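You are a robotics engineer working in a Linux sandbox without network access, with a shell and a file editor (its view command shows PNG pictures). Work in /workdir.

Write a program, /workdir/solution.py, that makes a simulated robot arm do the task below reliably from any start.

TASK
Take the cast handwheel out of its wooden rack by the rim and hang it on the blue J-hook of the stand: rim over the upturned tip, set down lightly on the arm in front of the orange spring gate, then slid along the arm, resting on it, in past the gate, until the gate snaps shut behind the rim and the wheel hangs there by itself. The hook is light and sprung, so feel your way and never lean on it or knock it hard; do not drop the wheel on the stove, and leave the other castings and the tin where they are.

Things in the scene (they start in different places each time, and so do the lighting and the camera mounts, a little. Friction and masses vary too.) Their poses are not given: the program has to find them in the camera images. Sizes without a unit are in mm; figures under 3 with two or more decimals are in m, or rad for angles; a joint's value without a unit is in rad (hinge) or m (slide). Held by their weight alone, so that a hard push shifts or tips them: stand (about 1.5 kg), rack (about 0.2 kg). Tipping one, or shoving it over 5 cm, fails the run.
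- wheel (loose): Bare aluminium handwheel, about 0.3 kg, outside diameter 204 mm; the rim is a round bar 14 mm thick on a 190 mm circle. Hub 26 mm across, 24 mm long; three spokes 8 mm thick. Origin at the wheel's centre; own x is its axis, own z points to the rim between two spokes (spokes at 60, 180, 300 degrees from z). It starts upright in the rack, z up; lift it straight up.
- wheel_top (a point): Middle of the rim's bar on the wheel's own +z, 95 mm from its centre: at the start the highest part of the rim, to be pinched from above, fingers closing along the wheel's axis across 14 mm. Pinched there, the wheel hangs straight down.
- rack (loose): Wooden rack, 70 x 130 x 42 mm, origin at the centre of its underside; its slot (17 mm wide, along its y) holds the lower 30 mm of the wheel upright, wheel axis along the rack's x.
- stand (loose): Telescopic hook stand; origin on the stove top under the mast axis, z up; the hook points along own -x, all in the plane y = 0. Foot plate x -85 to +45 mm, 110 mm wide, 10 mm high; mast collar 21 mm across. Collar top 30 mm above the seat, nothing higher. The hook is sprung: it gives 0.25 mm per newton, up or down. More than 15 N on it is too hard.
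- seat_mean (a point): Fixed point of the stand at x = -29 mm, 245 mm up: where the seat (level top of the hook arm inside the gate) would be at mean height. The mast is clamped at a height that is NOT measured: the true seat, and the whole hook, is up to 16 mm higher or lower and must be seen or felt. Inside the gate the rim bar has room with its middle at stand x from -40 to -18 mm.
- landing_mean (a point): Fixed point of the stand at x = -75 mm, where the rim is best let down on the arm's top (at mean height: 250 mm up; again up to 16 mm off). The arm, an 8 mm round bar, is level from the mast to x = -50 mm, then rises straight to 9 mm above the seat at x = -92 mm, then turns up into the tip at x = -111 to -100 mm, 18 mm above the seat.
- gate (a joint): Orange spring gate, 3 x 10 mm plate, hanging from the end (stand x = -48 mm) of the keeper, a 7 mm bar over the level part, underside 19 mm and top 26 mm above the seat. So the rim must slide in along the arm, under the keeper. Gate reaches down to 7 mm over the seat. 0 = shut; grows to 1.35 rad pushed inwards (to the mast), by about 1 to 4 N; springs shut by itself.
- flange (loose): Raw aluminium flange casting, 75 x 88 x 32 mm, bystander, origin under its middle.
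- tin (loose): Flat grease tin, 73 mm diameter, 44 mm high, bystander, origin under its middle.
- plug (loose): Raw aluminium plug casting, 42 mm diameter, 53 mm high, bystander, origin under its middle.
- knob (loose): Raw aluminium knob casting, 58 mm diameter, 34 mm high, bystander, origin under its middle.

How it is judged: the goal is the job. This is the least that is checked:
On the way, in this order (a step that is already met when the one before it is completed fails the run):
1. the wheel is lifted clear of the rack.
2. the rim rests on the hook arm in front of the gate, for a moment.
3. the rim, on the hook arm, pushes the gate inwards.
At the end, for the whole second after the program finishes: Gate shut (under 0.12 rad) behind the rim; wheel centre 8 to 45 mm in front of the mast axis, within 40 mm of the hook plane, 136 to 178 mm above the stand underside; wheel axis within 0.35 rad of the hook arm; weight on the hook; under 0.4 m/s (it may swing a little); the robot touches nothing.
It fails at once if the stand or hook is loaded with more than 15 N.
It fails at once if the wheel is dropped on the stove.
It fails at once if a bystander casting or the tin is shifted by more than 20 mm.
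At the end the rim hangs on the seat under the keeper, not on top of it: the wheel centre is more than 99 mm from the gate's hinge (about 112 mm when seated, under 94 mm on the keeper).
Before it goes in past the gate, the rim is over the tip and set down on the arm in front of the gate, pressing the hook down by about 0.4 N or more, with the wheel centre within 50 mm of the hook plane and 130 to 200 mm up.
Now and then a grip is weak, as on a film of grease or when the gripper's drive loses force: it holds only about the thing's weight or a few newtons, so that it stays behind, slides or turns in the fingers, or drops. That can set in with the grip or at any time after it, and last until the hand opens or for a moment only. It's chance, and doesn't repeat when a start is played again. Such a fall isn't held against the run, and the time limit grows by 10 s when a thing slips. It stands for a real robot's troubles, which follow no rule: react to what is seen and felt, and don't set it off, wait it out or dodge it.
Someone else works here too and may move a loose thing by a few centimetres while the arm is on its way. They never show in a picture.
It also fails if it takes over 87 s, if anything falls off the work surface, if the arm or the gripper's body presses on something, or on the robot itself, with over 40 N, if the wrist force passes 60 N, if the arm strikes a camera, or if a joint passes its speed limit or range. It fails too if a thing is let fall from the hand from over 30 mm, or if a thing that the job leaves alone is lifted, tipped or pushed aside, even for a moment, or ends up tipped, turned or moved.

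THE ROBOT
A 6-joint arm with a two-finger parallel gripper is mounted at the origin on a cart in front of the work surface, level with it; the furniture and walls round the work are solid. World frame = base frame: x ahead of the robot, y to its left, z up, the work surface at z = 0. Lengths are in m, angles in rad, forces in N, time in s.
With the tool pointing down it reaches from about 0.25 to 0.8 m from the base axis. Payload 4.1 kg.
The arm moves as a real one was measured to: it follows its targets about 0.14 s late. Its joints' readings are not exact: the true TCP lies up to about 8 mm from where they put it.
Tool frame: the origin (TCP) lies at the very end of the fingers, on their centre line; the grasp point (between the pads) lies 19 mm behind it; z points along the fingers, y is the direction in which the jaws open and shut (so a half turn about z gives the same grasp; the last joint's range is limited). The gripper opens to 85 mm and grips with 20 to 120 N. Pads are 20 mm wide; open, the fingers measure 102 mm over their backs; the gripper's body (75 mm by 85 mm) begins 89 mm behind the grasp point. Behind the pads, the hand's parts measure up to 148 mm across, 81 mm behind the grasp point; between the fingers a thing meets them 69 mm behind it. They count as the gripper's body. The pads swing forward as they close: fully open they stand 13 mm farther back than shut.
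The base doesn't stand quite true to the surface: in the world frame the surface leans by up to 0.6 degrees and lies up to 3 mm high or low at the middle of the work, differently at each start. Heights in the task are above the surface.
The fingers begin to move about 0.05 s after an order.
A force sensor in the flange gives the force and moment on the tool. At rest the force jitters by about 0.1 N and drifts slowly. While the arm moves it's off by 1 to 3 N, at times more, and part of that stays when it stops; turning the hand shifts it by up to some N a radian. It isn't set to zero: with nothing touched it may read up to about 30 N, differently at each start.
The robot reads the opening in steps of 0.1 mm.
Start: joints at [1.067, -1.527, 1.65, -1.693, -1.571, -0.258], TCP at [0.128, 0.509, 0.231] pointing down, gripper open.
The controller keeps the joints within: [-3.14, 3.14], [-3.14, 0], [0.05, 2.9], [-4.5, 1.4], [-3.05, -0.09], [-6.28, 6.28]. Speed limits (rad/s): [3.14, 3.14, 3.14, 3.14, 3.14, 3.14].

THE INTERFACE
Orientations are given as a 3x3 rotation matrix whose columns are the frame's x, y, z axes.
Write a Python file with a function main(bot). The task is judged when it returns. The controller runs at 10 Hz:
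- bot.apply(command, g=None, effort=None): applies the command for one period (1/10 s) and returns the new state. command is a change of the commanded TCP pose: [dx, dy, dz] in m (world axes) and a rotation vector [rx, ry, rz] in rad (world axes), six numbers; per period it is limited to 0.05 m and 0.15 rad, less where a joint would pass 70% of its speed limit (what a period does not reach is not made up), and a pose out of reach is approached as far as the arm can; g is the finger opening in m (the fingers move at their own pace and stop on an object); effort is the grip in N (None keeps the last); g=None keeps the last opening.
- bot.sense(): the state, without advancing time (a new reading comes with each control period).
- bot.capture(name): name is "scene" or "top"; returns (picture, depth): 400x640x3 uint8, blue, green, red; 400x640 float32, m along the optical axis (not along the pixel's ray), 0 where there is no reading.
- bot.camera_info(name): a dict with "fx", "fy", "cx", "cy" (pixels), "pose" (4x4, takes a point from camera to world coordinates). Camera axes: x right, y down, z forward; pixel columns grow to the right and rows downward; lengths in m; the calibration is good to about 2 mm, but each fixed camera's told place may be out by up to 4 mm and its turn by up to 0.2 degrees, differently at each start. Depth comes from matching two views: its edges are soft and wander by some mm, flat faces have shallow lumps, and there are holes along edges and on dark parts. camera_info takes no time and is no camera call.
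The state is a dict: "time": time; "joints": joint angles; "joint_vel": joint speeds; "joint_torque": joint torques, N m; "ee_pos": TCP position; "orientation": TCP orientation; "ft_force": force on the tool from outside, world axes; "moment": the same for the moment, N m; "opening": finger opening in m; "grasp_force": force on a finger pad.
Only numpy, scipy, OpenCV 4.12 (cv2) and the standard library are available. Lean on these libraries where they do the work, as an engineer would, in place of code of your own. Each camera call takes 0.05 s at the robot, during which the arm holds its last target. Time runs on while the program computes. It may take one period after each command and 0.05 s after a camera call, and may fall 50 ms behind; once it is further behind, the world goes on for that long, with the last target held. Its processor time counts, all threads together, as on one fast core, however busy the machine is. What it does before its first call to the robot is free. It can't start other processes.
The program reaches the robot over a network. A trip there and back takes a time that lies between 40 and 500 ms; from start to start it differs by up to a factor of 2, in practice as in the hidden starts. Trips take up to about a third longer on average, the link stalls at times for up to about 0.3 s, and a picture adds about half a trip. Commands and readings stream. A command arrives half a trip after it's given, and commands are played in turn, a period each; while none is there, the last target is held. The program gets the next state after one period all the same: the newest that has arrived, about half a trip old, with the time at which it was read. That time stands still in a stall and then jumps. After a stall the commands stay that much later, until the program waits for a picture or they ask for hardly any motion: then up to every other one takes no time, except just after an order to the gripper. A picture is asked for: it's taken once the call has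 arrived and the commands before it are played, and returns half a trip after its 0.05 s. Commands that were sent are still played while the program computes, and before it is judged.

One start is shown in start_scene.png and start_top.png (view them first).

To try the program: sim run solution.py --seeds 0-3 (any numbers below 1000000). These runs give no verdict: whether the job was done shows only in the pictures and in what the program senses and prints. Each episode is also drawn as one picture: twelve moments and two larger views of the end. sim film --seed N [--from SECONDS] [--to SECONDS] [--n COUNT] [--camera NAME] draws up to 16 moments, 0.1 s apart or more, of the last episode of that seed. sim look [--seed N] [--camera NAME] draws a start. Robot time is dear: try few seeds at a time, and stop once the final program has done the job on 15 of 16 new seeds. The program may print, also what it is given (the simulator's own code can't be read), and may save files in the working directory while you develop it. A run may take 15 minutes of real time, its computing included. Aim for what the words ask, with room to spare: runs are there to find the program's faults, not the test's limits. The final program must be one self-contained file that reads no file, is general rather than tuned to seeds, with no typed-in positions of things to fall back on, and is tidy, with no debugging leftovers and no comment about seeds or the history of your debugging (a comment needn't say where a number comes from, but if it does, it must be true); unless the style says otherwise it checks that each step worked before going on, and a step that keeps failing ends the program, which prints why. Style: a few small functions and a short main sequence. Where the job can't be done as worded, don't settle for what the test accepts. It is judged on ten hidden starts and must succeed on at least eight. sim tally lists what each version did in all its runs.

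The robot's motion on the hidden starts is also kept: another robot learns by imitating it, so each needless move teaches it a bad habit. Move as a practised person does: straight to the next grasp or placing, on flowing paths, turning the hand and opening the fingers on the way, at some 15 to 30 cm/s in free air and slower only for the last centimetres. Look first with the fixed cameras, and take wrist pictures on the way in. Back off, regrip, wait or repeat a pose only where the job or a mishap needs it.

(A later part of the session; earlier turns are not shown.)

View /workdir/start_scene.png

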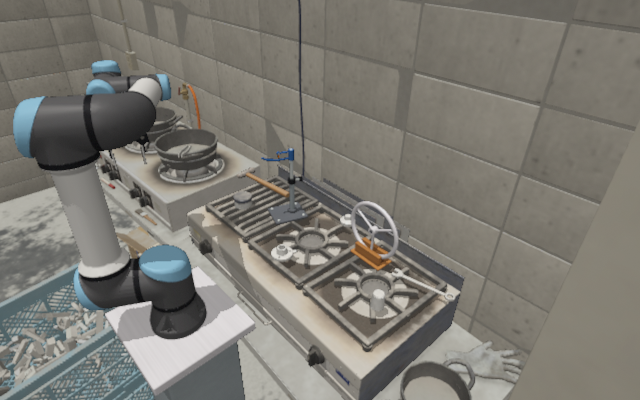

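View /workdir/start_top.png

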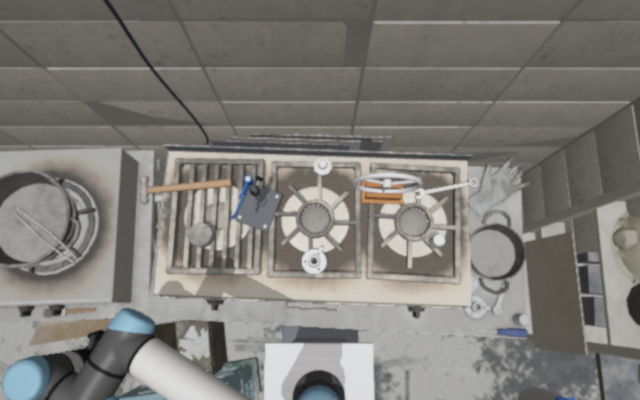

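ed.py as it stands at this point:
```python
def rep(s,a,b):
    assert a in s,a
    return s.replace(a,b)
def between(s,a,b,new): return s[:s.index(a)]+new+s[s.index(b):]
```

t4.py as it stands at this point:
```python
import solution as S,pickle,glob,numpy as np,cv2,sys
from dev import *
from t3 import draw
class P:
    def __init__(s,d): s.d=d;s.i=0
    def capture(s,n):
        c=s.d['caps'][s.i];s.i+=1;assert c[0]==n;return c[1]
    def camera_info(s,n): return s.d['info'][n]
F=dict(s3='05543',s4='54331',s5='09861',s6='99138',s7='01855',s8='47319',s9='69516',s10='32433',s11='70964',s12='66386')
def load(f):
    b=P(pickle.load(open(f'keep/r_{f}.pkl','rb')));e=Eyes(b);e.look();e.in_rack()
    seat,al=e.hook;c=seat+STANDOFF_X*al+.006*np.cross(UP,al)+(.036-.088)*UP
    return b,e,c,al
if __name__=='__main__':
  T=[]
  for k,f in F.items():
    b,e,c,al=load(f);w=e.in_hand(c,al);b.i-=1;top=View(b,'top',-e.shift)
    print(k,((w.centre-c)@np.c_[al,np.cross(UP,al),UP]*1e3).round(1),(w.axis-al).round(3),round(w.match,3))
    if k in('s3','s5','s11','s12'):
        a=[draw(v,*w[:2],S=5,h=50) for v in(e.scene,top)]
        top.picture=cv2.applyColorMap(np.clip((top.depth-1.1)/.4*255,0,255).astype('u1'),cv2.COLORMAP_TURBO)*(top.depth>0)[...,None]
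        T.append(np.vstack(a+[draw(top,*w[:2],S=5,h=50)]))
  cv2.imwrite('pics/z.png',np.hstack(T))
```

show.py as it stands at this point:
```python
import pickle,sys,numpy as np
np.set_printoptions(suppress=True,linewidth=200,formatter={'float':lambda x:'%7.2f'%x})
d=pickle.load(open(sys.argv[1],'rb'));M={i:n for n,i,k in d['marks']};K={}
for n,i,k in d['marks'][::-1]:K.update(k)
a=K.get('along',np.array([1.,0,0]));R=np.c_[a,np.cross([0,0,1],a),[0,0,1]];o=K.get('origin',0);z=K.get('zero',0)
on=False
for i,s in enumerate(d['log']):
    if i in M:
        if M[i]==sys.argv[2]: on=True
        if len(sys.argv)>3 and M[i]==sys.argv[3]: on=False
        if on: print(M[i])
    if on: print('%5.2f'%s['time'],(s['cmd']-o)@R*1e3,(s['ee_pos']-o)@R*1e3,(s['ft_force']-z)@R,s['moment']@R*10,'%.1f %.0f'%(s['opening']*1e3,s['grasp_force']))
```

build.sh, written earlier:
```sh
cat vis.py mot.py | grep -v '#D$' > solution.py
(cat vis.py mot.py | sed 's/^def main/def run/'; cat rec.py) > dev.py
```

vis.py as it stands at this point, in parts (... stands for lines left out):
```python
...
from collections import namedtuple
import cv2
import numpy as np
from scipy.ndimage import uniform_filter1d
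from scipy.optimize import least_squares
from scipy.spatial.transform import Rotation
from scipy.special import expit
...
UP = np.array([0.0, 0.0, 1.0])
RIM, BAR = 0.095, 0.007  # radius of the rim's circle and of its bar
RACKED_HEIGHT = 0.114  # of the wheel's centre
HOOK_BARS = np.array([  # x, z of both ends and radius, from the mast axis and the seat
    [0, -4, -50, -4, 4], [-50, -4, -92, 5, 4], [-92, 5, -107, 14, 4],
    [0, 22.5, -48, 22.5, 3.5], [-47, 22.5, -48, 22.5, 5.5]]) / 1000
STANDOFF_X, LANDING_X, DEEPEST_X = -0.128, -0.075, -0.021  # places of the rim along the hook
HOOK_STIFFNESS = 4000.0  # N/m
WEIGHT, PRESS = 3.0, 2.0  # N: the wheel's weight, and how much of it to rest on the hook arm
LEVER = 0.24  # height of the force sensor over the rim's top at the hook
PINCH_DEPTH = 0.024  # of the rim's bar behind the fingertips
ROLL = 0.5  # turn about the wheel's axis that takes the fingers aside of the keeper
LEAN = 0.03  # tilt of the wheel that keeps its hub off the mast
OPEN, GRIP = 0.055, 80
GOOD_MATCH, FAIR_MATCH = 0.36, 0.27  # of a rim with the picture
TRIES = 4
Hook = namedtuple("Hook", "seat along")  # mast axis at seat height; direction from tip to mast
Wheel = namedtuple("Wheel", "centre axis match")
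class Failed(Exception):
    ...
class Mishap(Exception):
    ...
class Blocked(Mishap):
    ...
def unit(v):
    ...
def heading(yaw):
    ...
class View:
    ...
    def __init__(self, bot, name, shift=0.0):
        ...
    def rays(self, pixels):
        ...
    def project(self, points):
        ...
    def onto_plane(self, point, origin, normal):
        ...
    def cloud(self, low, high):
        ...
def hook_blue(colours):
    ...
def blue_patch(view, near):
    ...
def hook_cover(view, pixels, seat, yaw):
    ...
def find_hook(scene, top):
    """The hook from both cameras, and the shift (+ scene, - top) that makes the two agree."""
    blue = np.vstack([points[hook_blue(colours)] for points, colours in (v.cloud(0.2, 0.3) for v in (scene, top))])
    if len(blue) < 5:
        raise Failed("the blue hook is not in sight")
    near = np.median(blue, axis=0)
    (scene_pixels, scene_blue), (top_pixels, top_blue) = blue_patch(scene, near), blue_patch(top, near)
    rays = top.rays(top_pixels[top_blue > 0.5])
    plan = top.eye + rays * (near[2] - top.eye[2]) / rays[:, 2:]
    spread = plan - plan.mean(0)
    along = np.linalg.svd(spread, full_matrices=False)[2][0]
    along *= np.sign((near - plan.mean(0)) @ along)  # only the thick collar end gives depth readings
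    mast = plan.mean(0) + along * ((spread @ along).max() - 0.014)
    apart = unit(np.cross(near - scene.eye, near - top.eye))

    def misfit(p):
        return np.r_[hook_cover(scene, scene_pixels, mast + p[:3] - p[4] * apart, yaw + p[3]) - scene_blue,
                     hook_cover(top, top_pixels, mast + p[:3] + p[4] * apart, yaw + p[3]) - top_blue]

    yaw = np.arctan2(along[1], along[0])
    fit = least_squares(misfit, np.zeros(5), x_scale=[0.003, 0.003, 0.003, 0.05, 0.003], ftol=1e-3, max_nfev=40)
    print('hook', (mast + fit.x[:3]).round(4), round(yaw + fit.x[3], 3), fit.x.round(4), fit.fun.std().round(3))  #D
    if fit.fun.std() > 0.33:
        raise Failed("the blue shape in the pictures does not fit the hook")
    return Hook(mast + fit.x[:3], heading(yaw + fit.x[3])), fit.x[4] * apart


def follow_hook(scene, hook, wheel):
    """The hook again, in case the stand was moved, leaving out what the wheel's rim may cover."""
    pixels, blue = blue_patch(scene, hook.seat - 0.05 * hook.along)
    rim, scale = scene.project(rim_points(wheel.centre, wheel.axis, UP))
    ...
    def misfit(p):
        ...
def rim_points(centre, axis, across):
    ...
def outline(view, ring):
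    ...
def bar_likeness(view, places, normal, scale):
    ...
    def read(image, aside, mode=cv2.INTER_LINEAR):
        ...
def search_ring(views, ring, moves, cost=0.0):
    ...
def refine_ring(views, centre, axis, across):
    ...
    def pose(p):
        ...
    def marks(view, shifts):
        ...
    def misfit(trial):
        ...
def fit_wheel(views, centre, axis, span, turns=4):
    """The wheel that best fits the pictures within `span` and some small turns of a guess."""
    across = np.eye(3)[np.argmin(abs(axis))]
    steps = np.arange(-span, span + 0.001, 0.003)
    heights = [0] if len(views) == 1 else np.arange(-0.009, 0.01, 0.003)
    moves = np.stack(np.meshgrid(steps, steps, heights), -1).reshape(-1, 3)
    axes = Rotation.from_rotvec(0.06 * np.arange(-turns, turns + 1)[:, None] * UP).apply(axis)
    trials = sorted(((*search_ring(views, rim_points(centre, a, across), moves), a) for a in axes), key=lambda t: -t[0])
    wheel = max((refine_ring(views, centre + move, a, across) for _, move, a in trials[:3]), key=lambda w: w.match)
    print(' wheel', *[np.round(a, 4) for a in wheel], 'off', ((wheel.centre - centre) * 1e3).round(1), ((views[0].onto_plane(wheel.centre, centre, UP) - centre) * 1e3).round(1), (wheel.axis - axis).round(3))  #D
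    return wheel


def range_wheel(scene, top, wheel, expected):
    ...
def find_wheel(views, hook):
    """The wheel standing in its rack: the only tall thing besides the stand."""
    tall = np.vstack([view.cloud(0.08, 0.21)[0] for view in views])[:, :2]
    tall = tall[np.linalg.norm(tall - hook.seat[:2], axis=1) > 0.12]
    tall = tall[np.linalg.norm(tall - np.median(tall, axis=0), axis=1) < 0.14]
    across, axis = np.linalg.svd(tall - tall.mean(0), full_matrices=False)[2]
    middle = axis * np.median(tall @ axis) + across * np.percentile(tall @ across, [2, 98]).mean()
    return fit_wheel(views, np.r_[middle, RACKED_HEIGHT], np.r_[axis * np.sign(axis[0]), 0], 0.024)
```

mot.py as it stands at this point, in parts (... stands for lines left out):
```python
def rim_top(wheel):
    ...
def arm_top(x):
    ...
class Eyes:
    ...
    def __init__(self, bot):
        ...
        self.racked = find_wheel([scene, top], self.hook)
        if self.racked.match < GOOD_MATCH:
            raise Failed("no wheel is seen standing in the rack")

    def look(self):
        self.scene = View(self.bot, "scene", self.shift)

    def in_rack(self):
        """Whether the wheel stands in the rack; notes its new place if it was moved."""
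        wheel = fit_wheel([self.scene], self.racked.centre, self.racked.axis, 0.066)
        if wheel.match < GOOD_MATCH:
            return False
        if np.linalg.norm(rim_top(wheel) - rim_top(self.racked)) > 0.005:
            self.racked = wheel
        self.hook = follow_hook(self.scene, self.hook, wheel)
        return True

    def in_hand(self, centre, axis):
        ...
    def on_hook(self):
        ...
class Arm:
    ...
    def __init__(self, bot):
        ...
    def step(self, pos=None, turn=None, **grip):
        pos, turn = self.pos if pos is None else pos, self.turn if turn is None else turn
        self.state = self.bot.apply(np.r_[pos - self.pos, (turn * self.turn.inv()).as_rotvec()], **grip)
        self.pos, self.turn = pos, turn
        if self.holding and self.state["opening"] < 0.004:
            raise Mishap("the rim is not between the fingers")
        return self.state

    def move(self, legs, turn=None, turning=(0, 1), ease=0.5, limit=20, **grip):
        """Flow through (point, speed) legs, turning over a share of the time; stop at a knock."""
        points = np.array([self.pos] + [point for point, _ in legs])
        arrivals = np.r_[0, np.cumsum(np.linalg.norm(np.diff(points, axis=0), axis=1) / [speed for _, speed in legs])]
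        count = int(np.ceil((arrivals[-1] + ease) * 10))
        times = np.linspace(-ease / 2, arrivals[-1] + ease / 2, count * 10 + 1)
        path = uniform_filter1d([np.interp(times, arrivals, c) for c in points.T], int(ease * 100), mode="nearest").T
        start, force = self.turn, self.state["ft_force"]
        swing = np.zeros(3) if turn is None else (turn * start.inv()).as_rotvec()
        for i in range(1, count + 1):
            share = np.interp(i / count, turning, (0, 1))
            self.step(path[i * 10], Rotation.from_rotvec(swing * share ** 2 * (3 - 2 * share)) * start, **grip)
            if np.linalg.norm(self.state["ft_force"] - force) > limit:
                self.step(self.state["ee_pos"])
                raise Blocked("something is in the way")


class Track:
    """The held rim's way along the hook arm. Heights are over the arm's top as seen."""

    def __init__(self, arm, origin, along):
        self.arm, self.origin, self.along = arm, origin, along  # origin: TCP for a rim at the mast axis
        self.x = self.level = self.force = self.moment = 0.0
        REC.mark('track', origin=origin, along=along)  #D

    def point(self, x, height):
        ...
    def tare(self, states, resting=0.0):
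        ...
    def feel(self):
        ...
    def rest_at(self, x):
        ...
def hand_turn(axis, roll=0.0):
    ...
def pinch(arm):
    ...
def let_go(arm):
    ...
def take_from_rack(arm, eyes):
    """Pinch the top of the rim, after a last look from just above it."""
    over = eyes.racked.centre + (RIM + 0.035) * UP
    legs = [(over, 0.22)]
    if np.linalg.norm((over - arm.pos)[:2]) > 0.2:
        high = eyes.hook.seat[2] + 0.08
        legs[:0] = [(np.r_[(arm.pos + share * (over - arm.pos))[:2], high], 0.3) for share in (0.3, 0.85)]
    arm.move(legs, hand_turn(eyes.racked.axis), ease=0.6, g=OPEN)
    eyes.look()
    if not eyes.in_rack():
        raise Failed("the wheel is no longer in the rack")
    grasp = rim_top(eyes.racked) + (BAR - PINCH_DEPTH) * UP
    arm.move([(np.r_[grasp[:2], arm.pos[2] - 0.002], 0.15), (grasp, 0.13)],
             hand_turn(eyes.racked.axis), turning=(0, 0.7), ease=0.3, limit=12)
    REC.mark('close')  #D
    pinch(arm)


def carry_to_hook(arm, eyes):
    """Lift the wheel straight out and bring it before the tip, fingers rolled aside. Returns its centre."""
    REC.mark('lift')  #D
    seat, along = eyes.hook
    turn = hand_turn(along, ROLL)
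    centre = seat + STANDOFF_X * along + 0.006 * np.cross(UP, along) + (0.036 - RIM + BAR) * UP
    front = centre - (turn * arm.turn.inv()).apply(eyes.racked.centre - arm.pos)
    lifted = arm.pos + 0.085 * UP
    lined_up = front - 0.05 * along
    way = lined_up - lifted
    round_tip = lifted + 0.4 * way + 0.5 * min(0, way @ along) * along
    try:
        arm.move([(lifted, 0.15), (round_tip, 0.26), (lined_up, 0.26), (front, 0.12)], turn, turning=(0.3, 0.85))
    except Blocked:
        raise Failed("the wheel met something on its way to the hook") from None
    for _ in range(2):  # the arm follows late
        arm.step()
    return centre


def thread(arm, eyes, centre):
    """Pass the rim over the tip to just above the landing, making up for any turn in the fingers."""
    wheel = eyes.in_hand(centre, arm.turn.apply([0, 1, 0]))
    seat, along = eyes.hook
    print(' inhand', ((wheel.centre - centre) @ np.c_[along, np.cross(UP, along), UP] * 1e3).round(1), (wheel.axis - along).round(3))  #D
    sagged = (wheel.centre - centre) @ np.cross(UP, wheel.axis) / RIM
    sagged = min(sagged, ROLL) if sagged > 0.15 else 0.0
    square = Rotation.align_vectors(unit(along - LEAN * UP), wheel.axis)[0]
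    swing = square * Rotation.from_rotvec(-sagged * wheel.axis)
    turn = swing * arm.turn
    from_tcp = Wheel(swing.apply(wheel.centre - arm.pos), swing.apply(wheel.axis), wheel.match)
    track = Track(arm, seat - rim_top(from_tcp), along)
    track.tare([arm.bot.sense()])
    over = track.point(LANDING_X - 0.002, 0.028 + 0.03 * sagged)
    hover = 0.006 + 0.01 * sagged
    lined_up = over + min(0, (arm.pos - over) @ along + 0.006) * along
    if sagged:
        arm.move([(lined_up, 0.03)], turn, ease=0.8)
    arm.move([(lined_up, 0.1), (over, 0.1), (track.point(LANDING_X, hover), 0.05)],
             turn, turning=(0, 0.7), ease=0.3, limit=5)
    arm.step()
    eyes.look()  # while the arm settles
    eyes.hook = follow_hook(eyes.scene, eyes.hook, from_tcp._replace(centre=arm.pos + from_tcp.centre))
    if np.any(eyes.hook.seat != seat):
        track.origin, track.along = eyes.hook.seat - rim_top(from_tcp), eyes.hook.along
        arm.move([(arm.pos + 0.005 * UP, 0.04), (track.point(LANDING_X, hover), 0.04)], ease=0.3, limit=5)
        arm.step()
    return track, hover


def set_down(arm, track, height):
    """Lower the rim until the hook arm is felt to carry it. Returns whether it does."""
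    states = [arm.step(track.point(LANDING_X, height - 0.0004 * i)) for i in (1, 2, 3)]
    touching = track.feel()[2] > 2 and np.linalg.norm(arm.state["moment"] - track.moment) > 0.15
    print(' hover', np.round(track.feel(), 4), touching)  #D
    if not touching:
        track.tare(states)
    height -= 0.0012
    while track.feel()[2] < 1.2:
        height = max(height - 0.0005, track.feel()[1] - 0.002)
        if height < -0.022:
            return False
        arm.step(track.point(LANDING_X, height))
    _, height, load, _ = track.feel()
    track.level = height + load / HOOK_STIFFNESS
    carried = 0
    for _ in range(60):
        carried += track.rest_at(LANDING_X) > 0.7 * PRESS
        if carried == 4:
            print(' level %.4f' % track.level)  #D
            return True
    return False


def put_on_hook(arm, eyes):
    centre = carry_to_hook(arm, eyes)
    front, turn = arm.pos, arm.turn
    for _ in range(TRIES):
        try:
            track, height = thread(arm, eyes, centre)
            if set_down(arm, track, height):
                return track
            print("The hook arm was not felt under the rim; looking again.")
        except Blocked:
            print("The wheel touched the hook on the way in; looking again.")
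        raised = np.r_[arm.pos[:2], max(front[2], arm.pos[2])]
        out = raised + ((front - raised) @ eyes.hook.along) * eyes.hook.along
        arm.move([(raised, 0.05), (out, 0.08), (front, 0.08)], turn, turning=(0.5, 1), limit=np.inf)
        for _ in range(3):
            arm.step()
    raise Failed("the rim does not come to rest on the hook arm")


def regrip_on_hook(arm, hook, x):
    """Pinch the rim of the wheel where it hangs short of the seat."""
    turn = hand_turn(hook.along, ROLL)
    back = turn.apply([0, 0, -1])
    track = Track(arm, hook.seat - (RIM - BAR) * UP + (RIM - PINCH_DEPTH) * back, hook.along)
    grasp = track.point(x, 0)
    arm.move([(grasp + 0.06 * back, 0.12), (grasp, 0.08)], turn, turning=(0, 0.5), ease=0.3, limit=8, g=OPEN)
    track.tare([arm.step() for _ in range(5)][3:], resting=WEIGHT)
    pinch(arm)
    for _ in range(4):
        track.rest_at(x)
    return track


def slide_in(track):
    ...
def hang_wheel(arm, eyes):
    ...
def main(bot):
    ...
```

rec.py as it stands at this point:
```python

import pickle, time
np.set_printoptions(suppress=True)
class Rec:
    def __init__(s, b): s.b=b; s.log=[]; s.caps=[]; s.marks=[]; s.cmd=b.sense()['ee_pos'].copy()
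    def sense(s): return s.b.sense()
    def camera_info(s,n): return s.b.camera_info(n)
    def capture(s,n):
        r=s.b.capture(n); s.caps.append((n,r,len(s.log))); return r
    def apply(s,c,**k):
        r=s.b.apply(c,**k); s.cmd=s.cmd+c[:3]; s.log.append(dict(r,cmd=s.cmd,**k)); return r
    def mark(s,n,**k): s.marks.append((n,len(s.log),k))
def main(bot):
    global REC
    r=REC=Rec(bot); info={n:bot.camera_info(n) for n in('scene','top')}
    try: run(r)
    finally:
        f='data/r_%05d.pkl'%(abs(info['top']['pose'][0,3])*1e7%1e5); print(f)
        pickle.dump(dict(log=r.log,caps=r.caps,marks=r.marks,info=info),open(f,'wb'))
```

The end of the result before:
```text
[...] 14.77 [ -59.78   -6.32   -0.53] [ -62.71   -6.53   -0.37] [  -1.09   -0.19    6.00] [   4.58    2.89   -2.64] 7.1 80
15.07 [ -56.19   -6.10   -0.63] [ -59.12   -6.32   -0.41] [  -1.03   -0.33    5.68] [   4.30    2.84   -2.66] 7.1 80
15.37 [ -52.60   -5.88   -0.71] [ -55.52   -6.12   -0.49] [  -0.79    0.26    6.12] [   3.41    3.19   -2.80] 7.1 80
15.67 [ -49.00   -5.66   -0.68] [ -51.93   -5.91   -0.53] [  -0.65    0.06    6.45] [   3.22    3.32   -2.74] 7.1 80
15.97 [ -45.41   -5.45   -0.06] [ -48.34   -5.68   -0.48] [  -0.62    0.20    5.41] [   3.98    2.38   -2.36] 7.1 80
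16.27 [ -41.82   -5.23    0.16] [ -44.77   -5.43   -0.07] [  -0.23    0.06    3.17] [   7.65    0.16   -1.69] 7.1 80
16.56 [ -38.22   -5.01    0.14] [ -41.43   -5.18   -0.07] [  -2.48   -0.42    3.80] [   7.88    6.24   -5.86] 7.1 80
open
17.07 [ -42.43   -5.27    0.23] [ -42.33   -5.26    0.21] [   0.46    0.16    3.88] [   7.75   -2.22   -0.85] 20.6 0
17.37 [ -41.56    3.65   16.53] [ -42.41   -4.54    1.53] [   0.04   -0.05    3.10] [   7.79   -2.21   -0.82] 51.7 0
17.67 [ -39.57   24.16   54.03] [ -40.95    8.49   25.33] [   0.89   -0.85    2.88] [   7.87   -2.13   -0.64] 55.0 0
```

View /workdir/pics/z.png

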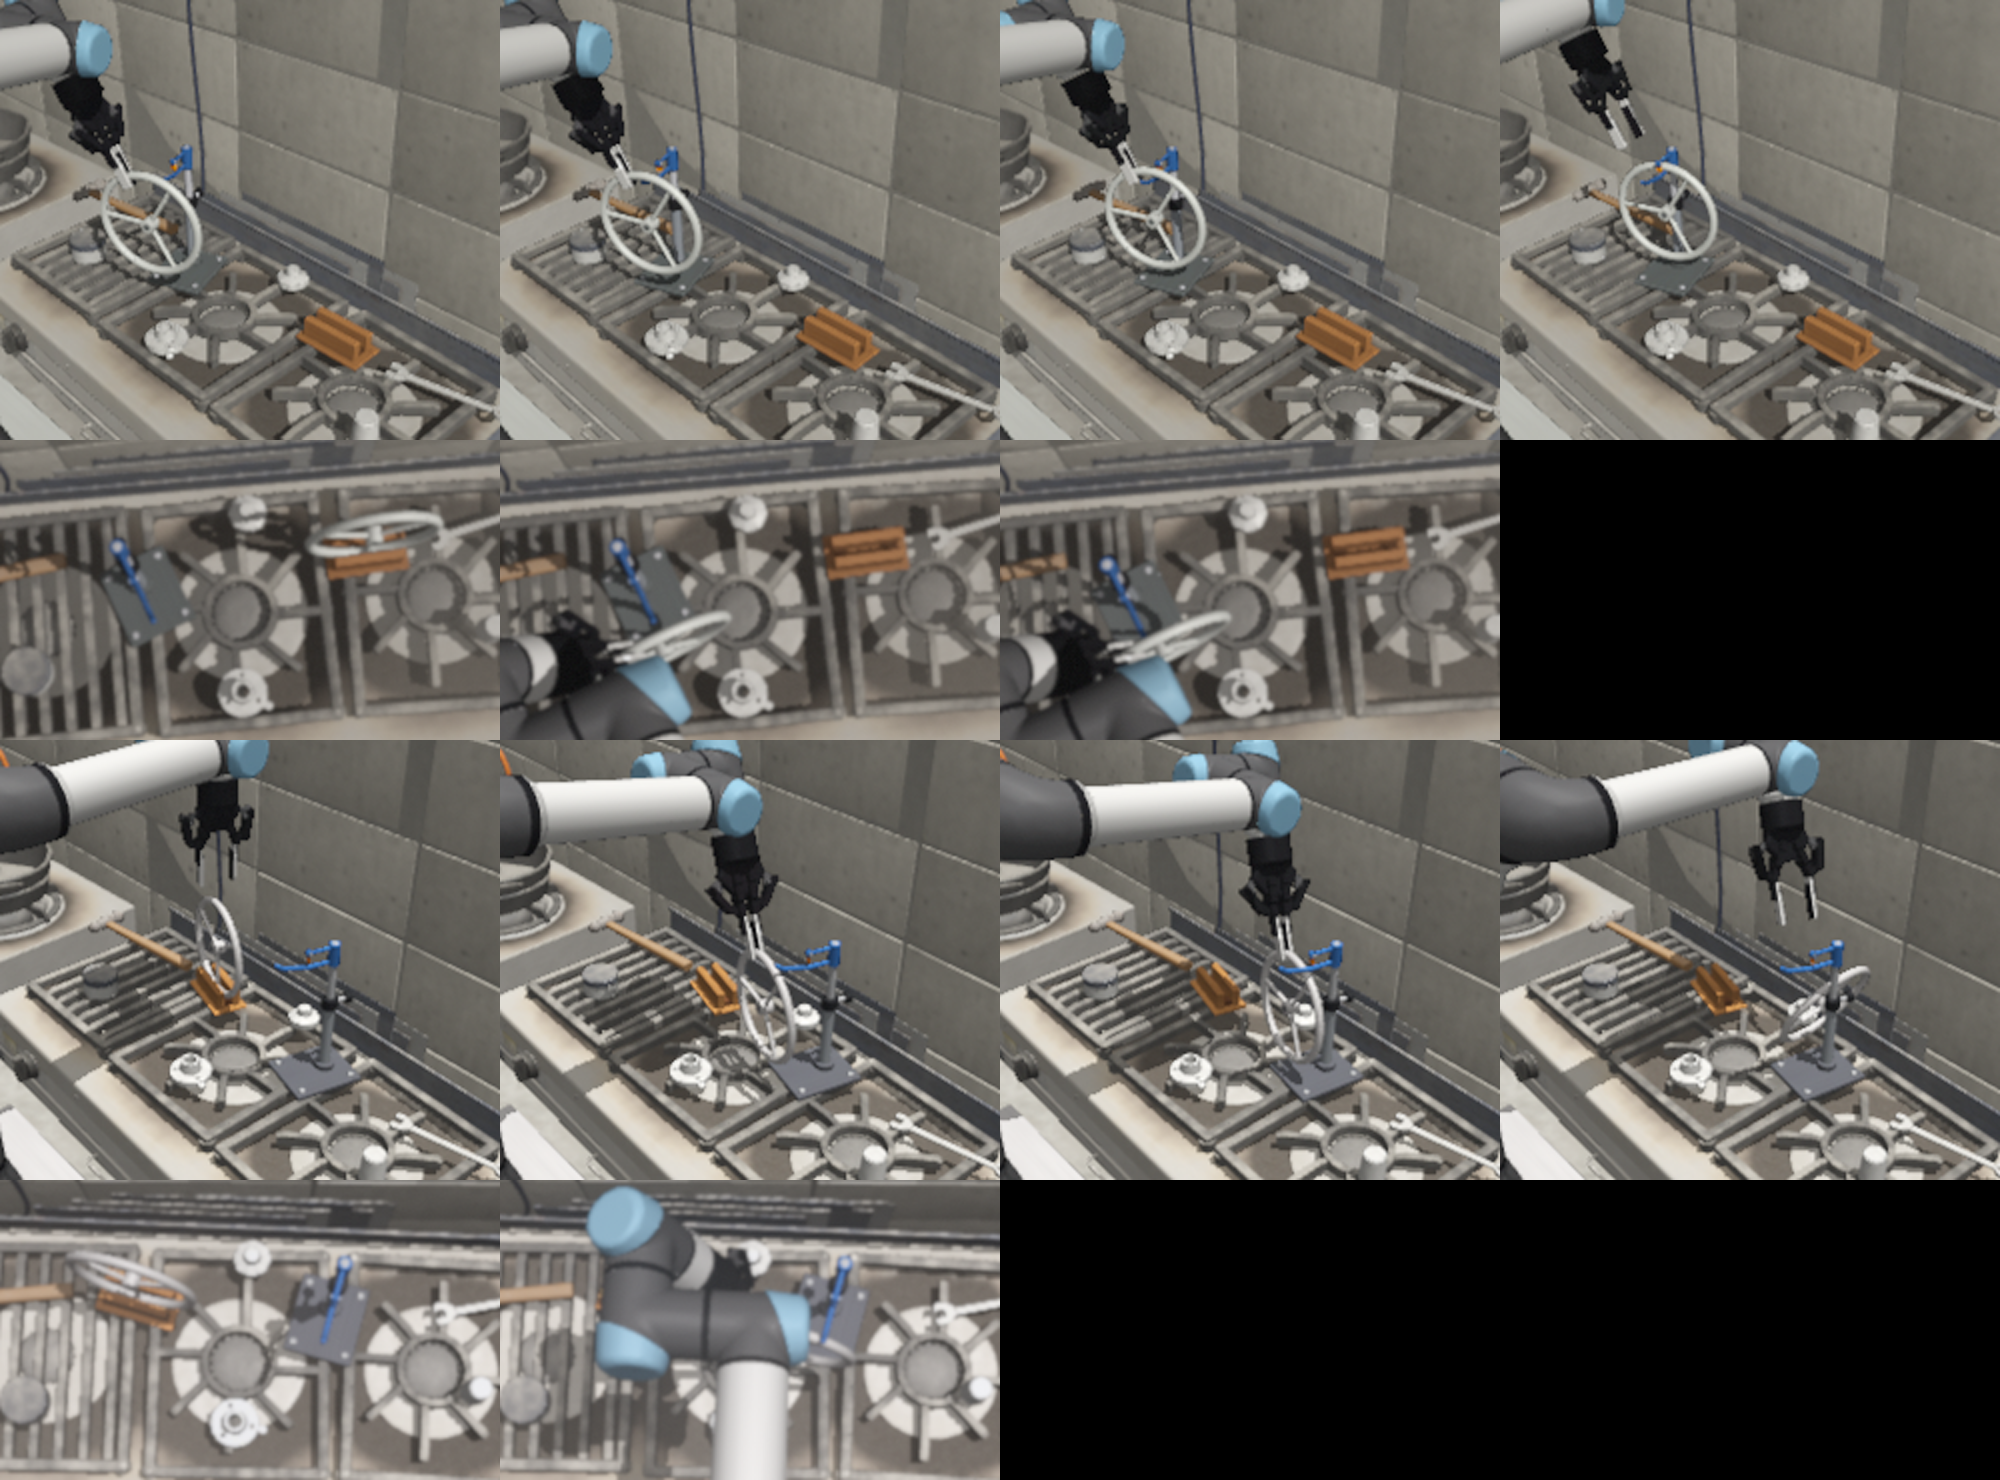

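```bash
cd /workdir; python3 - <<'E'
from ed import *
s=open('vis.py').read()
s=between(s,"    yaw = np.arctan2(along[1], along[0])\n    fit =","    print('hook'",'''    yaw = np.arctan2(along[1], along[0])
    sight = (mast - top.eye) / (mast - top.eye)[2]
    starts = sorted((np.r_[rise * sight - gap * apart, 0, gap] for rise in np.arange(-0.02, 0.036, 0.005)
                     for gap in (-0.003, 0, 0.003)), key=lambda p: misfit(p).std())
    fit = min((least_squares(misfit, start, x_scale=[0.003, 0.003, 0.003, 0.05, 0.003], ftol=1e-3, max_nfev=40)
               for start in starts[:3]), key=lambda f: f.cost)
''')
s=rep(s,"> 0.33","> 0.25")
s=rep(s,"= -0.128,","= -0.150,")
open('vis.py','w').write(s)
s=open('mot.py').read()
s=rep(s,"limit=20, **grip","limit=20, twist=np.inf, **grip")
s=rep(s,'''share of the time; stop at a knock."""''','''share of the time.

        Stops if the force changes by more than `limit` or the moment by more than `twist`.
        """''')
s=rep(s,'start, force = self.turn, self.state["ft_force"]','start, before = self.turn, self.bot.sense()')
s=rep(s,'''            if np.linalg.norm(self.state["ft_force"] - force) > limit:
''','''            force, moment = (np.linalg.norm(self.state[key] - before[key]) for key in ("ft_force", "moment"))
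            if force > limit or moment > twist:
''')
s=rep(s," + 0.006 * np.cross(UP, along) + (0.036"," + (0.038")
s=rep(s,"front - 0.05 * along","front - 0.02 * along")
s=rep(s,"turning=(0.3, 0.85)","turning=(0.3, 0.9)")
s=between(s,"def thread","def set_down",'''def aim(arm, eyes, centre):
    """See how the wheel sits in the hand. Returns the turn that squares it to the hook, and its pose from the TCP."""
    wheel = eyes.in_hand(centre, arm.turn.apply([0, 1, 0]))
    along = eyes.hook.along  #D
    print(' inhand', ((wheel.centre - centre) @ np.c_[along, np.cross(UP, along), UP] * 1e3).round(1), (wheel.axis - along).round(3))  #D
    sagged = (wheel.centre - centre) @ np.cross(UP, wheel.axis) / RIM
    swing = Rotation.align_vectors(unit(eyes.hook.along - LEAN * UP), wheel.axis)[0]
    turn = arm.turn
    if sagged > 0.17:
        print("The wheel has turned in the fingers; rolling the hand further.")
        swing = swing * Rotation.from_rotvec(-min(sagged, ROLL) * wheel.axis)
        arm.move([(arm.pos, 0.1)], swing * turn, ease=1.2)
    return swing * turn, Wheel(swing.apply(wheel.centre - arm.pos), swing.apply(wheel.axis), wheel.match)


def thread(arm, eyes, turn, held):
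    """Pass the rim over the tip and down to just above the landing, checking that the stand stays put."""
    track = Track(arm, eyes.hook, rim_top(held))
    track.tare([arm.bot.sense()])
    over = track.point(LANDING_X, 0.031)
    over[2] = max(over[2], arm.pos[2])
    lined_up = over + min(0, (arm.pos - over) @ track.along + 0.02) * track.along
    arm.move([(lined_up, 0.1), (over, 0.09)], turn, turning=(0, 0.7), ease=0.3, limit=4)
    for at_hover in (False, True):
        arm.step()
        if eyes.hook_moved(held._replace(centre=arm.pos + held.centre)):
            track.follow(eyes.hook)
            raised = [np.r_[point[:2], over[2]] for point in (arm.pos, track.point(LANDING_X, 0))]
            arm.move([(point, 0.06) for point in raised], ease=0.3, limit=4)
            at_hover = False
        if not at_hover:
            arm.move([(track.point(LANDING_X, HOVER), 0.04)], ease=0.3, limit=4, twist=0.4)
    return track


''')
s=rep(s,"def set_down(arm, track, height):","def set_down(arm, track):")
s=rep(s,"height - 0.0004 * i","HOVER - 0.0004 * i"); s=rep(s,"height -= 0.0012","height = HOVER - 0.0012")
s=rep(s,"track, height = thread(arm, eyes, centre)","track = thread(arm, eyes, *aim(arm, eyes, centre))")
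s=rep(s,"set_down(arm, track, height)","set_down(arm, track)")
s=between(s,"    def __init__(self, arm, origin","    def point",'''    def __init__(self, arm, hook, tcp_to_rim):
        self.arm, self.tcp_to_rim = arm, tcp_to_rim
        self.x = self.level = self.force = self.moment = 0.0
        self.follow(hook)

    def follow(self, hook):
        self.origin, self.along = hook.seat - self.tcp_to_rim, hook.along
        REC.mark('track', origin=self.origin, along=self.along)  #D

''')
s=rep(s,"Track(arm, hook.seat - (RIM - BAR) * UP + (RIM - PINCH_DEPTH) * back, hook.along)","Track(arm, hook, (RIM - BAR) * UP - (RIM - PINCH_DEPTH) * back)")
s=rep(s,"    def in_rack",'''    def hook_moved(self, wheel):
        """Whether a new picture shows the hook somewhere else."""
        self.look()
        before, self.hook = self.hook, follow_hook(self.scene, self.hook, wheel)
        return self.hook is not before

    def in_rack''')
open('mot.py','w').write(s)
s=open('vis.py').read()
s=rep(s,"HOOK_STIFFNESS","HOVER = 0.006  # height over the landing from which the rim feels its way down\nHOOK_STIFFNESS")
open('vis.py','w').write(s)
E
sh build.sh; cat > t6.py <<'E'
from t4 import *
for f in sorted(glob.glob('keep/r_*')):
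    b=P(pickle.load(open(f,'rb')));print(f);e=Eyes(b)
E
python3 t6.py | cut -c1-92 | paste - - - | sed 's/off.*//'
```

```text
keep/r_01855.pkl	hook [0.6099 0.1927 0.2451] 0.232 [-0.0072 -0.0024  0.0022 -0.0077 -0.0008] 0.15	 wheel [ 0.5861 -0.1375  0.1122] [ 0.9824 -0.1865 -0.0004] 0.518 
keep/r_05308.pkl	hook [ 0.6075 -0.1913  0.2541] -0.113 [ 0.0051 -0.0017 -0.0085  0.0028  0.0017] 0.15	 wheel [0.6155 0.1854 0.1163] [ 0.951  -0.3092  0.0021] 0.4888 
keep/r_05543.pkl	hook [0.5637 0.1451 0.2457] -0.227 [-0.0055 -0.0016  0.0052 -0.0149 -0.0011] 0.144	 wheel [ 0.5657 -0.1712  0.1137] [0.9983 0.0581 0.01  ] 0.5258 
keep/r_09861.pkl	hook [0.6235 0.1835 0.2624] -0.314 [-0.0029 -0.0029  0.0085 -0.0013  0.0003] 0.143	 wheel [ 0.5626 -0.1744  0.1144] [ 0.9886 -0.1504 -0.0044] 0.5462 
keep/r_18956.pkl	hook [0.6038 0.157  0.2585] 0.243 [-0.0057 -0.0036  0.0107 -0.0095  0.0011] 0.137	 wheel [ 0.6097 -0.1985  0.1208] [ 0.9936 -0.1128  0.0022] 0.501 
keep/r_19426.pkl	hook [0.5793 0.1599 0.2342] 0.346 [-0.0075 -0.0026  0.0081  0.0028 -0.0002] 0.124	 wheel [ 0.59   -0.1996  0.1211] [0.9998 0.0191 0.0102] 0.5548 
keep/r_24101.pkl	hook [0.5933 0.1833 0.2573] 0.06 [-0.0057 -0.0051  0.0088 -0.016   0.0024] 0.162	 wheel [ 0.6411 -0.1579  0.1129] [ 0.9554 -0.2953  0.0006] 0.5263 
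keep/r_29546.pkl	hook [0.6322 0.19   0.2449] -0.354 [-0.0024 -0.0026  0.0075  0.003  -0.0004] 0.149	 wheel [ 0.5693 -0.1322  0.1144] [ 0.9859 -0.167  -0.0027] 0.5362 
keep/r_31419.pkl	hook [ 0.6273 -0.1374  0.2332] 0.162 [-0.0015  0.0005 -0.0001 -0.0078 -0.0005] 0.157	 wheel [0.6139 0.1498 0.1199] [ 0.9423 -0.3347 -0.0041] 0.5644 
keep/r_32433.pkl	hook [ 0.602  -0.1908  0.2582] 0.23 [ 0.0004  0.0013 -0.0007  0.0059  0.0007] 0.15	 wheel [0.637  0.1447 0.1217] [ 0.971  -0.2388 -0.01  ] 0.4967 
keep/r_40375.pkl	hook [0.5902 0.1447 0.2351] 0.234 [-0.005   0.0008 -0.0005  0.0147 -0.0015] 0.145	 wheel [ 0.5961 -0.1312  0.1113] [ 0.9945  0.1051 -0.0019] 0.5504 
keep/r_40706.pkl	hook [0.6227 0.161  0.2557] 0.156 [-0.0102 -0.0029  0.0094  0.0089  0.0008] 0.141	 wheel [ 0.6091 -0.1566  0.118 ] [0.9679 0.2511 0.0088] 0.5238 
keep/r_47319.pkl	hook [ 0.6301 -0.1733  0.239 ] -0.087 [-0.0071  0.0023  0.0056  0.0106  0.0007] 0.156	 wheel [0.5855 0.1965 0.1185] [ 0.979   0.2039 -0.0048] 0.5286 
keep/r_54331.pkl	hook [ 0.6051 -0.1725  0.2589] -0.233 [-0.0014  0.0014  0.0065  0.0041  0.0002] 0.139	 wheel [0.635  0.1721 0.1144] [ 0.9586 -0.2848 -0.0009] 0.4674 
keep/r_63664.pkl	hook [0.5939 0.2015 0.2423] 0.032 [-0.0037  0.0005 -0.0063 -0.0091 -0.0017] 0.158	 wheel [ 0.5858 -0.1455  0.1067] [ 0.9558 -0.2941 -0.0023] 0.5129 
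keep/r_65689.pkl	hook [ 0.6156 -0.1266  0.2437] -0.276 [-0.0023  0.0012  0.0136 -0.0016 -0.0006] 0.136	 wheel [0.6265 0.1769 0.1226] [ 0.9579 -0.2872 -0.0052] 0.499 
keep/r_66386.pkl	hook [0.5805 0.1997 0.2349] -0.257 [-0.0028  0.0002  0.0005  0.0179  0.0007] 0.163	 wheel [ 0.5855 -0.1865  0.1186] [ 0.9734 -0.2291  0.001 ] 0.4923 
keep/r_69516.pkl	hook [0.634  0.1541 0.2574] 0.292 [-0.0125 -0.0007  0.0065  0.001  -0.0039] 0.155	 wheel [ 0.6211 -0.1335  0.1171] [ 0.9806  0.1958 -0.01  ] 0.4888 
keep/r_70608.pkl	hook [ 0.6084 -0.1482  0.2502] -0.318 [-0.0029  0.002   0.0055 -0.0045 -0.0032] 0.13	 wheel [0.5825 0.1549 0.1164] [ 0.9598 -0.2807 -0.0015] 0.5375 
keep/r_70964.pkl	hook [ 0.5655 -0.1348  0.2349] -0.262 [-0.0056  0.0024  0.0039  0.007  -0.0002] 0.128	 wheel [0.5657 0.1662 0.1105] [ 0.9459 -0.3245  0.002 ] 0.5071 
keep/r_71543.pkl	hook [0.603  0.1992 0.2546] -0.063 [-0.0042 -0.0049  0.0091 -0.0158  0.0028] 0.141	 wheel [ 0.5862 -0.168   0.1142] [ 0.9511  0.3087 -0.0106] 0.4825 
keep/r_93251.pkl	hook [ 0.5732 -0.1742  0.2631] 0.074 [-0.0013  0.0015  0.006  -0.0024  0.0002] 0.167	 wheel [0.6247 0.142  0.1194] [ 0.9958 -0.0912 -0.0006] 0.5093 
keep/r_99138.pkl	hook [ 0.6415 -0.1563  0.2661] -0.122 [-0.0086  0.0033  0.0046  0.0117 -0.0011] 0.152	 wheel [0.6035 0.1525 0.1224] [ 0.9961 -0.0882 -0.0068] 0.5157
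```

```bash
cd /workdir; python3 - <<'E'
from ed import *
s=open('vis.py').read()
s=rep(s,"np.arange(-0.009, 0.01, 0.003)","np.arange(-0.012, 0.013, 0.003)")
s=rep(s,"0], 0.024)","0], 0.03)")
open('vis.py','w').write(s)
s=open('mot.py').read()
s=rep(s,'''    arm.move([(np.r_[grasp[:2]''','''    grasp[2] += 0.6 * (RACKED_HEIGHT - eyes.racked.centre[2])  # the rack's height is surer than the cameras'
    arm.move([(np.r_[grasp[:2]''')
s=rep(s,'''hand. Returns the turn that squares it to the hook, and its pose from the TCP."""''','''hand.

    Returns the hand's turn that squares it to the hook, its pose from the TCP then,
    and how much lower than that the rim may hang if the grip is loose.
    """''')
s=rep(s,"    turn = arm.turn\n    if sagged","    turn, slack = arm.turn, 0.0\n    if sagged")
s=rep(s,"ease=1.2)\n","ease=1.2)\n        slack = 0.022\n")
s=rep(s,"swing.apply(wheel.axis), wheel.match)\n","swing.apply(wheel.axis), wheel.match), slack\n")
s=rep(s,"turn, held):","turn, held, slack):"); s=rep(s,"0.031)","0.031 + 0.6 * slack)"); s=rep(s,"LANDING_X, HOVER)","LANDING_X, HOVER + slack)")
s=rep(s,"set_down(arm, track)","set_down(arm, track, slack)")
s=rep(s,"HOVER - 0.0","HOVER + slack - 0.0")
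s=rep(s,"< 1.2:","< (2.4 if slack else 1.2):  # a loose wheel swings under the hook as its weight is taken")
s=rep(s,"track = thread(arm, eyes, *aim(arm, eyes, centre))","square, held, slack = aim(arm, eyes, centre)\n            track = thread(arm, eyes, square, held, slack)")
open('mot.py','w').write(s)
s=open('rec.py').read()
s=rep(s,"        r=s.b.apply","""        if FAULT:
            m={};[m.setdefault(n,i) for n,i,_ in s.marks]
            if FAULT[0] in m and 'open' not in m:
                t=len(s.log)-m[FAULT[0]]
                if FAULT[1]<=t<FAULT[2]: k=dict(k,g=FAULT[3])
                if t==FAULT[2]: k=dict(k,g=0)
        r=s.b.apply""")+"FAULT=None\n"
open('rec.py','w').write(s)
E
sh build.sh; cat > sum.sh <<'E'
grep -E '^seed.*(ran|stop)|peaks|inhand|level|snap|hangs|Mishap|Stopped|again|turned|Error|data/' o.txt | sed 's/(forces.*limit)//' | tr -s ' ' | tr '\n' ' ' | sed 's/seed /\n/g'; echo
E
sim run dev.py --seeds 20-21 > o.txt; sh sum.sh
(cat dev.py; echo "FAULT=('lift',0,6,.0145)") > f.py; sim run f.py --seeds 23 > o.txt; sh sum.sh
(cat dev.py; echo "FAULT=('lift',8,999,.0136)") > f.py; sim run f.py --seeds 24 > o.txt; sh sum.sh
python3 show.py $(grep -o 'data/.*pkl' o.txt) lift | awk 'NR%4==0' | cut -c1-125 | head -70
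```

```text

20: ran (20.72 s, 0.73 s of it while the program computed)  peaks : {'wrist_N': 5.48, 'joint_speed': 0.28}; upsets: ['stand was moved 26 mm at 10.1 s']  inhand [-3.4 -0.1 -3.1] [-0.001 0.001 0.034]  level 0.0020  snap -0.0380 peak 2.89  hangs -0.028 [-0.0274 0.0002]  The wheel hangs behind the gate.  data/r_19426.pkl 
21: ran (18.8 s, 0.69 s of it while the program computed)  peaks : {'wrist_N': 4.25, 'joint_speed': 0.18}  inhand [ 0.5 -1.8 1.5] [-0.001 -0.004 0.009]  level 0.0033  snap -0.0366 peak 2.57  hangs -0.0279 [-0.0288 0.0007]  The wheel hangs behind the gate.  data/r_65689.pkl 

23: ran (27.9 s, 1.12 s of it while the program computed)  peaks : {'wrist_N': 5.85, 'joint_speed': 0.18}; upsets: ['stand was moved 27 mm at 14.3 s']  Mishap: the rim is not between the fingers.  inhand [-0.6 3.3 -3.8] [-0.031 -0.079 -0.147]  The wheel touched the hook on the way in; looking again.  inhand [ 0.5 3.3 -3.7] [-0.037 -0.111 -0.147]  level 0.0012  snap -0.0351 peak 2.28  hangs -0.0288 [-0.027 0.0023]  The wheel hangs behind the gate.  data/r_27100.pkl 

24: ran (24.47 s, 0.74 s of it while the program computed)  peaks : {'wrist_N': 4.44, 'joint_speed': 0.33}; upsets: ['stand was moved 35 mm at 12.3 s']  inhand [ -1.1 58.2 -15.3] [-0.011 -0.034 -0.025]  The wheel has turned in the fingers; rolling the hand further.  level 0.0165  snap -0.0331 peak 1.73  hangs -0.0276 [-0.0268 -0.0014]  The wheel hangs behind the gate.  data/r_46692.pkl 
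 6.37 [ 107.06 -321.69  -23.27] [ 106.80 -321.64  -33.49] [  -0.54   -2.27   -0.27] [  -0.27   -0.09   -0.17] 9.9 79
 6.78 [ 104.57 -320.33   26.83] [ 106.95 -321.64    2.17] [  -0.46   -1.83   -0.36] [  -0.78   -0.57   -0.19] 9.9 79
 7.17 [  50.19 -290.75   47.06] [  82.01 -308.08   42.60] [   2.02   -3.12    0.34] [  -1.41   -1.49   -0.13] 13.6 5
 7.58 [ -38.67 -242.41   43.08] [   1.53 -263.85   44.82] [  -0.46   -3.27    2.08] [   0.48   -0.00   -0.21] 13.6 5
 7.97 [-121.05 -189.63   38.74] [ -86.89 -214.81   40.59] [  -1.04   -1.28    1.42] [   3.89    0.78   -0.20] 13.6 5
 8.38 [-153.26 -102.41   31.57] [-143.81 -145.44   34.92] [  -1.20   -2.35   -0.65] [   8.23    1.25   -0.63] 13.6 5
 8.78 [-162.35   -9.91   23.96] [-159.86  -48.39   27.18] [  -0.28    0.10    0.10] [  13.12    0.32   -0.14] 13.6 5
 9.18 [-150.61   16.80   21.76] [-156.63   12.12   21.78] [  -0.93    0.40    0.16] [  14.92   -0.20   -0.14] 13.6 5
 9.82 [-149.49   16.80   21.76] [-149.62   16.83   21.47] [  -0.53   -0.72    0.46] [  13.00   -0.33   -0.27] 13.6 5
10.22 [-149.49   16.80   21.76] [-149.65   16.66   21.53] [  -1.42   -0.95    1.15] [  15.47   -0.18   -0.18] 13.6 5
10.62 [-149.49   16.80   21.76] [-149.73   16.68   21.31] [  -1.06   -0.47    0.34] [  21.05   -0.01   -0.04] 13.6 5
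tare
11.32 [-136.85    6.19   39.32] [-145.30   13.33   27.31] [  -1.03   -0.40   -0.71] [  24.43    0.67   -0.48] 13.6 5
11.72 [-106.49   -0.00   49.56] [-121.91    1.07   47.85] [  -1.13    0.05    0.28] [  23.17    0.50   -0.28] 13.6 5
12.12 [ -76.59   -0.00   49.56] [ -87.62    0.14   49.22] [  -0.88   -0.33   -0.62] [  23.97   -0.14    0.39] 13.6 5
12.54 [ -74.47   -0.64   49.56] [ -75.14    0.08   49.19] [  -0.79   -0.33    0.20] [  23.92    0.28   -0.01] 13.6 5
12.94 [ -62.13  -15.48   49.56] [ -69.04   -7.11   49.19] [  -0.98    0.38   -0.18] [  23.93    0.54   -0.17] 13.6 5
13.35 [ -52.64  -26.89   49.56] [ -55.20  -23.78   49.25] [  -0.60   -0.78    0.13] [  23.42    0.06    0.18] 13.6 5
13.75 [ -52.64  -26.89   41.63] [ -52.71  -26.79   46.62] [  -0.58   -0.58    0.19] [  23.51    0.35   -0.10] 13.6 5
14.14 [ -52.64  -26.89   33.36] [ -52.71  -26.81   35.18] [  -0.70   -0.62    0.45] [  24.06    0.41   -0.02] 13.6 5
14.68 [ -52.64  -26.89   32.16] [ -52.72  -26.81   32.47] [  -0.30    0.08   -0.02] [  23.73    0.54    0.13] 13.6 5
14.97 [ -52.64  -26.89   30.66] [ -52.72  -26.81   31.16] [  -0.16    0.00    0.38] [  23.73    0.40   -0.06] 13.6 5
15.37 [ -52.64  -26.89   28.66] [ -52.72  -26.81   29.21] [  -0.34   -0.38    0.51] [  23.83    0.45   -0.01] 13.6 5
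15.78 [ -52.64  -26.89   26.66] [ -52.72  -26.81   27.17] [  -0.32   -0.53    0.40] [  24.01    0.42    0.03] 13.6 5
16.18 [ -52.64  -26.89   24.66] [ -52.72  -26.81   25.17] [  -0.46   -0.58    0.51] [  23.90    0.26   -0.11] 13.6 5
16.57 [ -52.64  -26.89   22.66] [ -52.72  -26.81   23.22] [  -0.51   -0.72    0.50] [  23.85    0.27    0.11] 13.6 5
16.98 [ -52.64  -26.89   20.66] [ -52.64  -26.89   21.44] [  -0.34   -0.86    2.99] [  15.47   -0.15    0.66] 13.6 5
17.38 [ -52.64  -26.89   21.43] [ -52.62  -26.93   21.33] [  -0.24   -1.51    2.34] [  16.03   -0.31    0.90] 13.6 5
17.67 [ -49.04  -26.90   20.65] [ -51.27  -26.91   21.00] [  -1.06   -0.98    2.38] [  15.77    0.25   -0.11] 13.6 5
18.07 [ -44.24  -26.92   19.61] [ -46.44  -26.95   19.95] [  -0.91   -1.32    2.55] [  15.27    0.24   -0.31] 13.6 5
18.48 [ -39.44  -26.94   18.54] [ -41.64  -26.97   18.94] [  -0.71   -1.22    2.82] [  14.95    0.18   -0.24] 13.6 5
18.88 [ -34.64  -26.96   17.61] [ -36.83  -26.99   17.95] [  -0.38   -1.60    2.96] [  14.64    0.26   -0.20] 13.6 5
19.27 [ -29.84  -26.98   16.69] [ -32.13  -27.02   17.03] [  -0.52   -1.39    2.67] [  14.89    0.36   -0.25] 13.6 5
19.68 [ -25.04  -27.00   16.19] [ -27.41  -27.02   16.08] [  -1.92   -1.24    2.80] [  15.04    2.65   -4.62] 13.6 5
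20.07 [ -20.24  -27.02   15.99] [ -22.80  -27.00   15.87] [  -3.13   -1.28    1.86] [  17.22    4.27   -7.36] 13.6 5
20.47 [ -15.44  -27.04   15.74] [ -18.03  -27.03   15.61] [  -3.53   -1.50    2.07] [  16.05    4.53   -8.04] 13.6 5
20.88 [ -10.64  -27.06   15.52] [ -13.09  -27.07   15.43] [  -3.07   -2.01    2.33] [  15.05    3.97   -6.88] 13.6 5
21.12 [  -5.84  -27.08   15.42] [ -10.14  -27.09   15.35] [  -2.75   -1.39    2.26] [  14.79    3.10   -5.34] 13.6 5
21.68 [  -3.74  -27.09   15.31] [  -5.31  -27.13   15.27] [  -1.49   -1.64    2.51] [  14.67    1.50   -2.17] 13.6 5
21.97 [  -3.74  -27.09   15.33] [  -3.79  -27.11   15.27] [  -0.90   -0.34    4.36] [  13.72    0.13   -0.13] 15.9 0
22.37 [  -4.18  -11.46   25.40] [  -3.81  -25.58   16.34] [  -0.74   -0.86    3.51] [  13.83    0.14   -0.18] 53.0 0
22.77 [  -5.32   30.08   52.18] [  -4.20   10.85   39.87] [  -0.07    0.23    3.19] [  13.91    0.25   -0.03] 55.0 0
```

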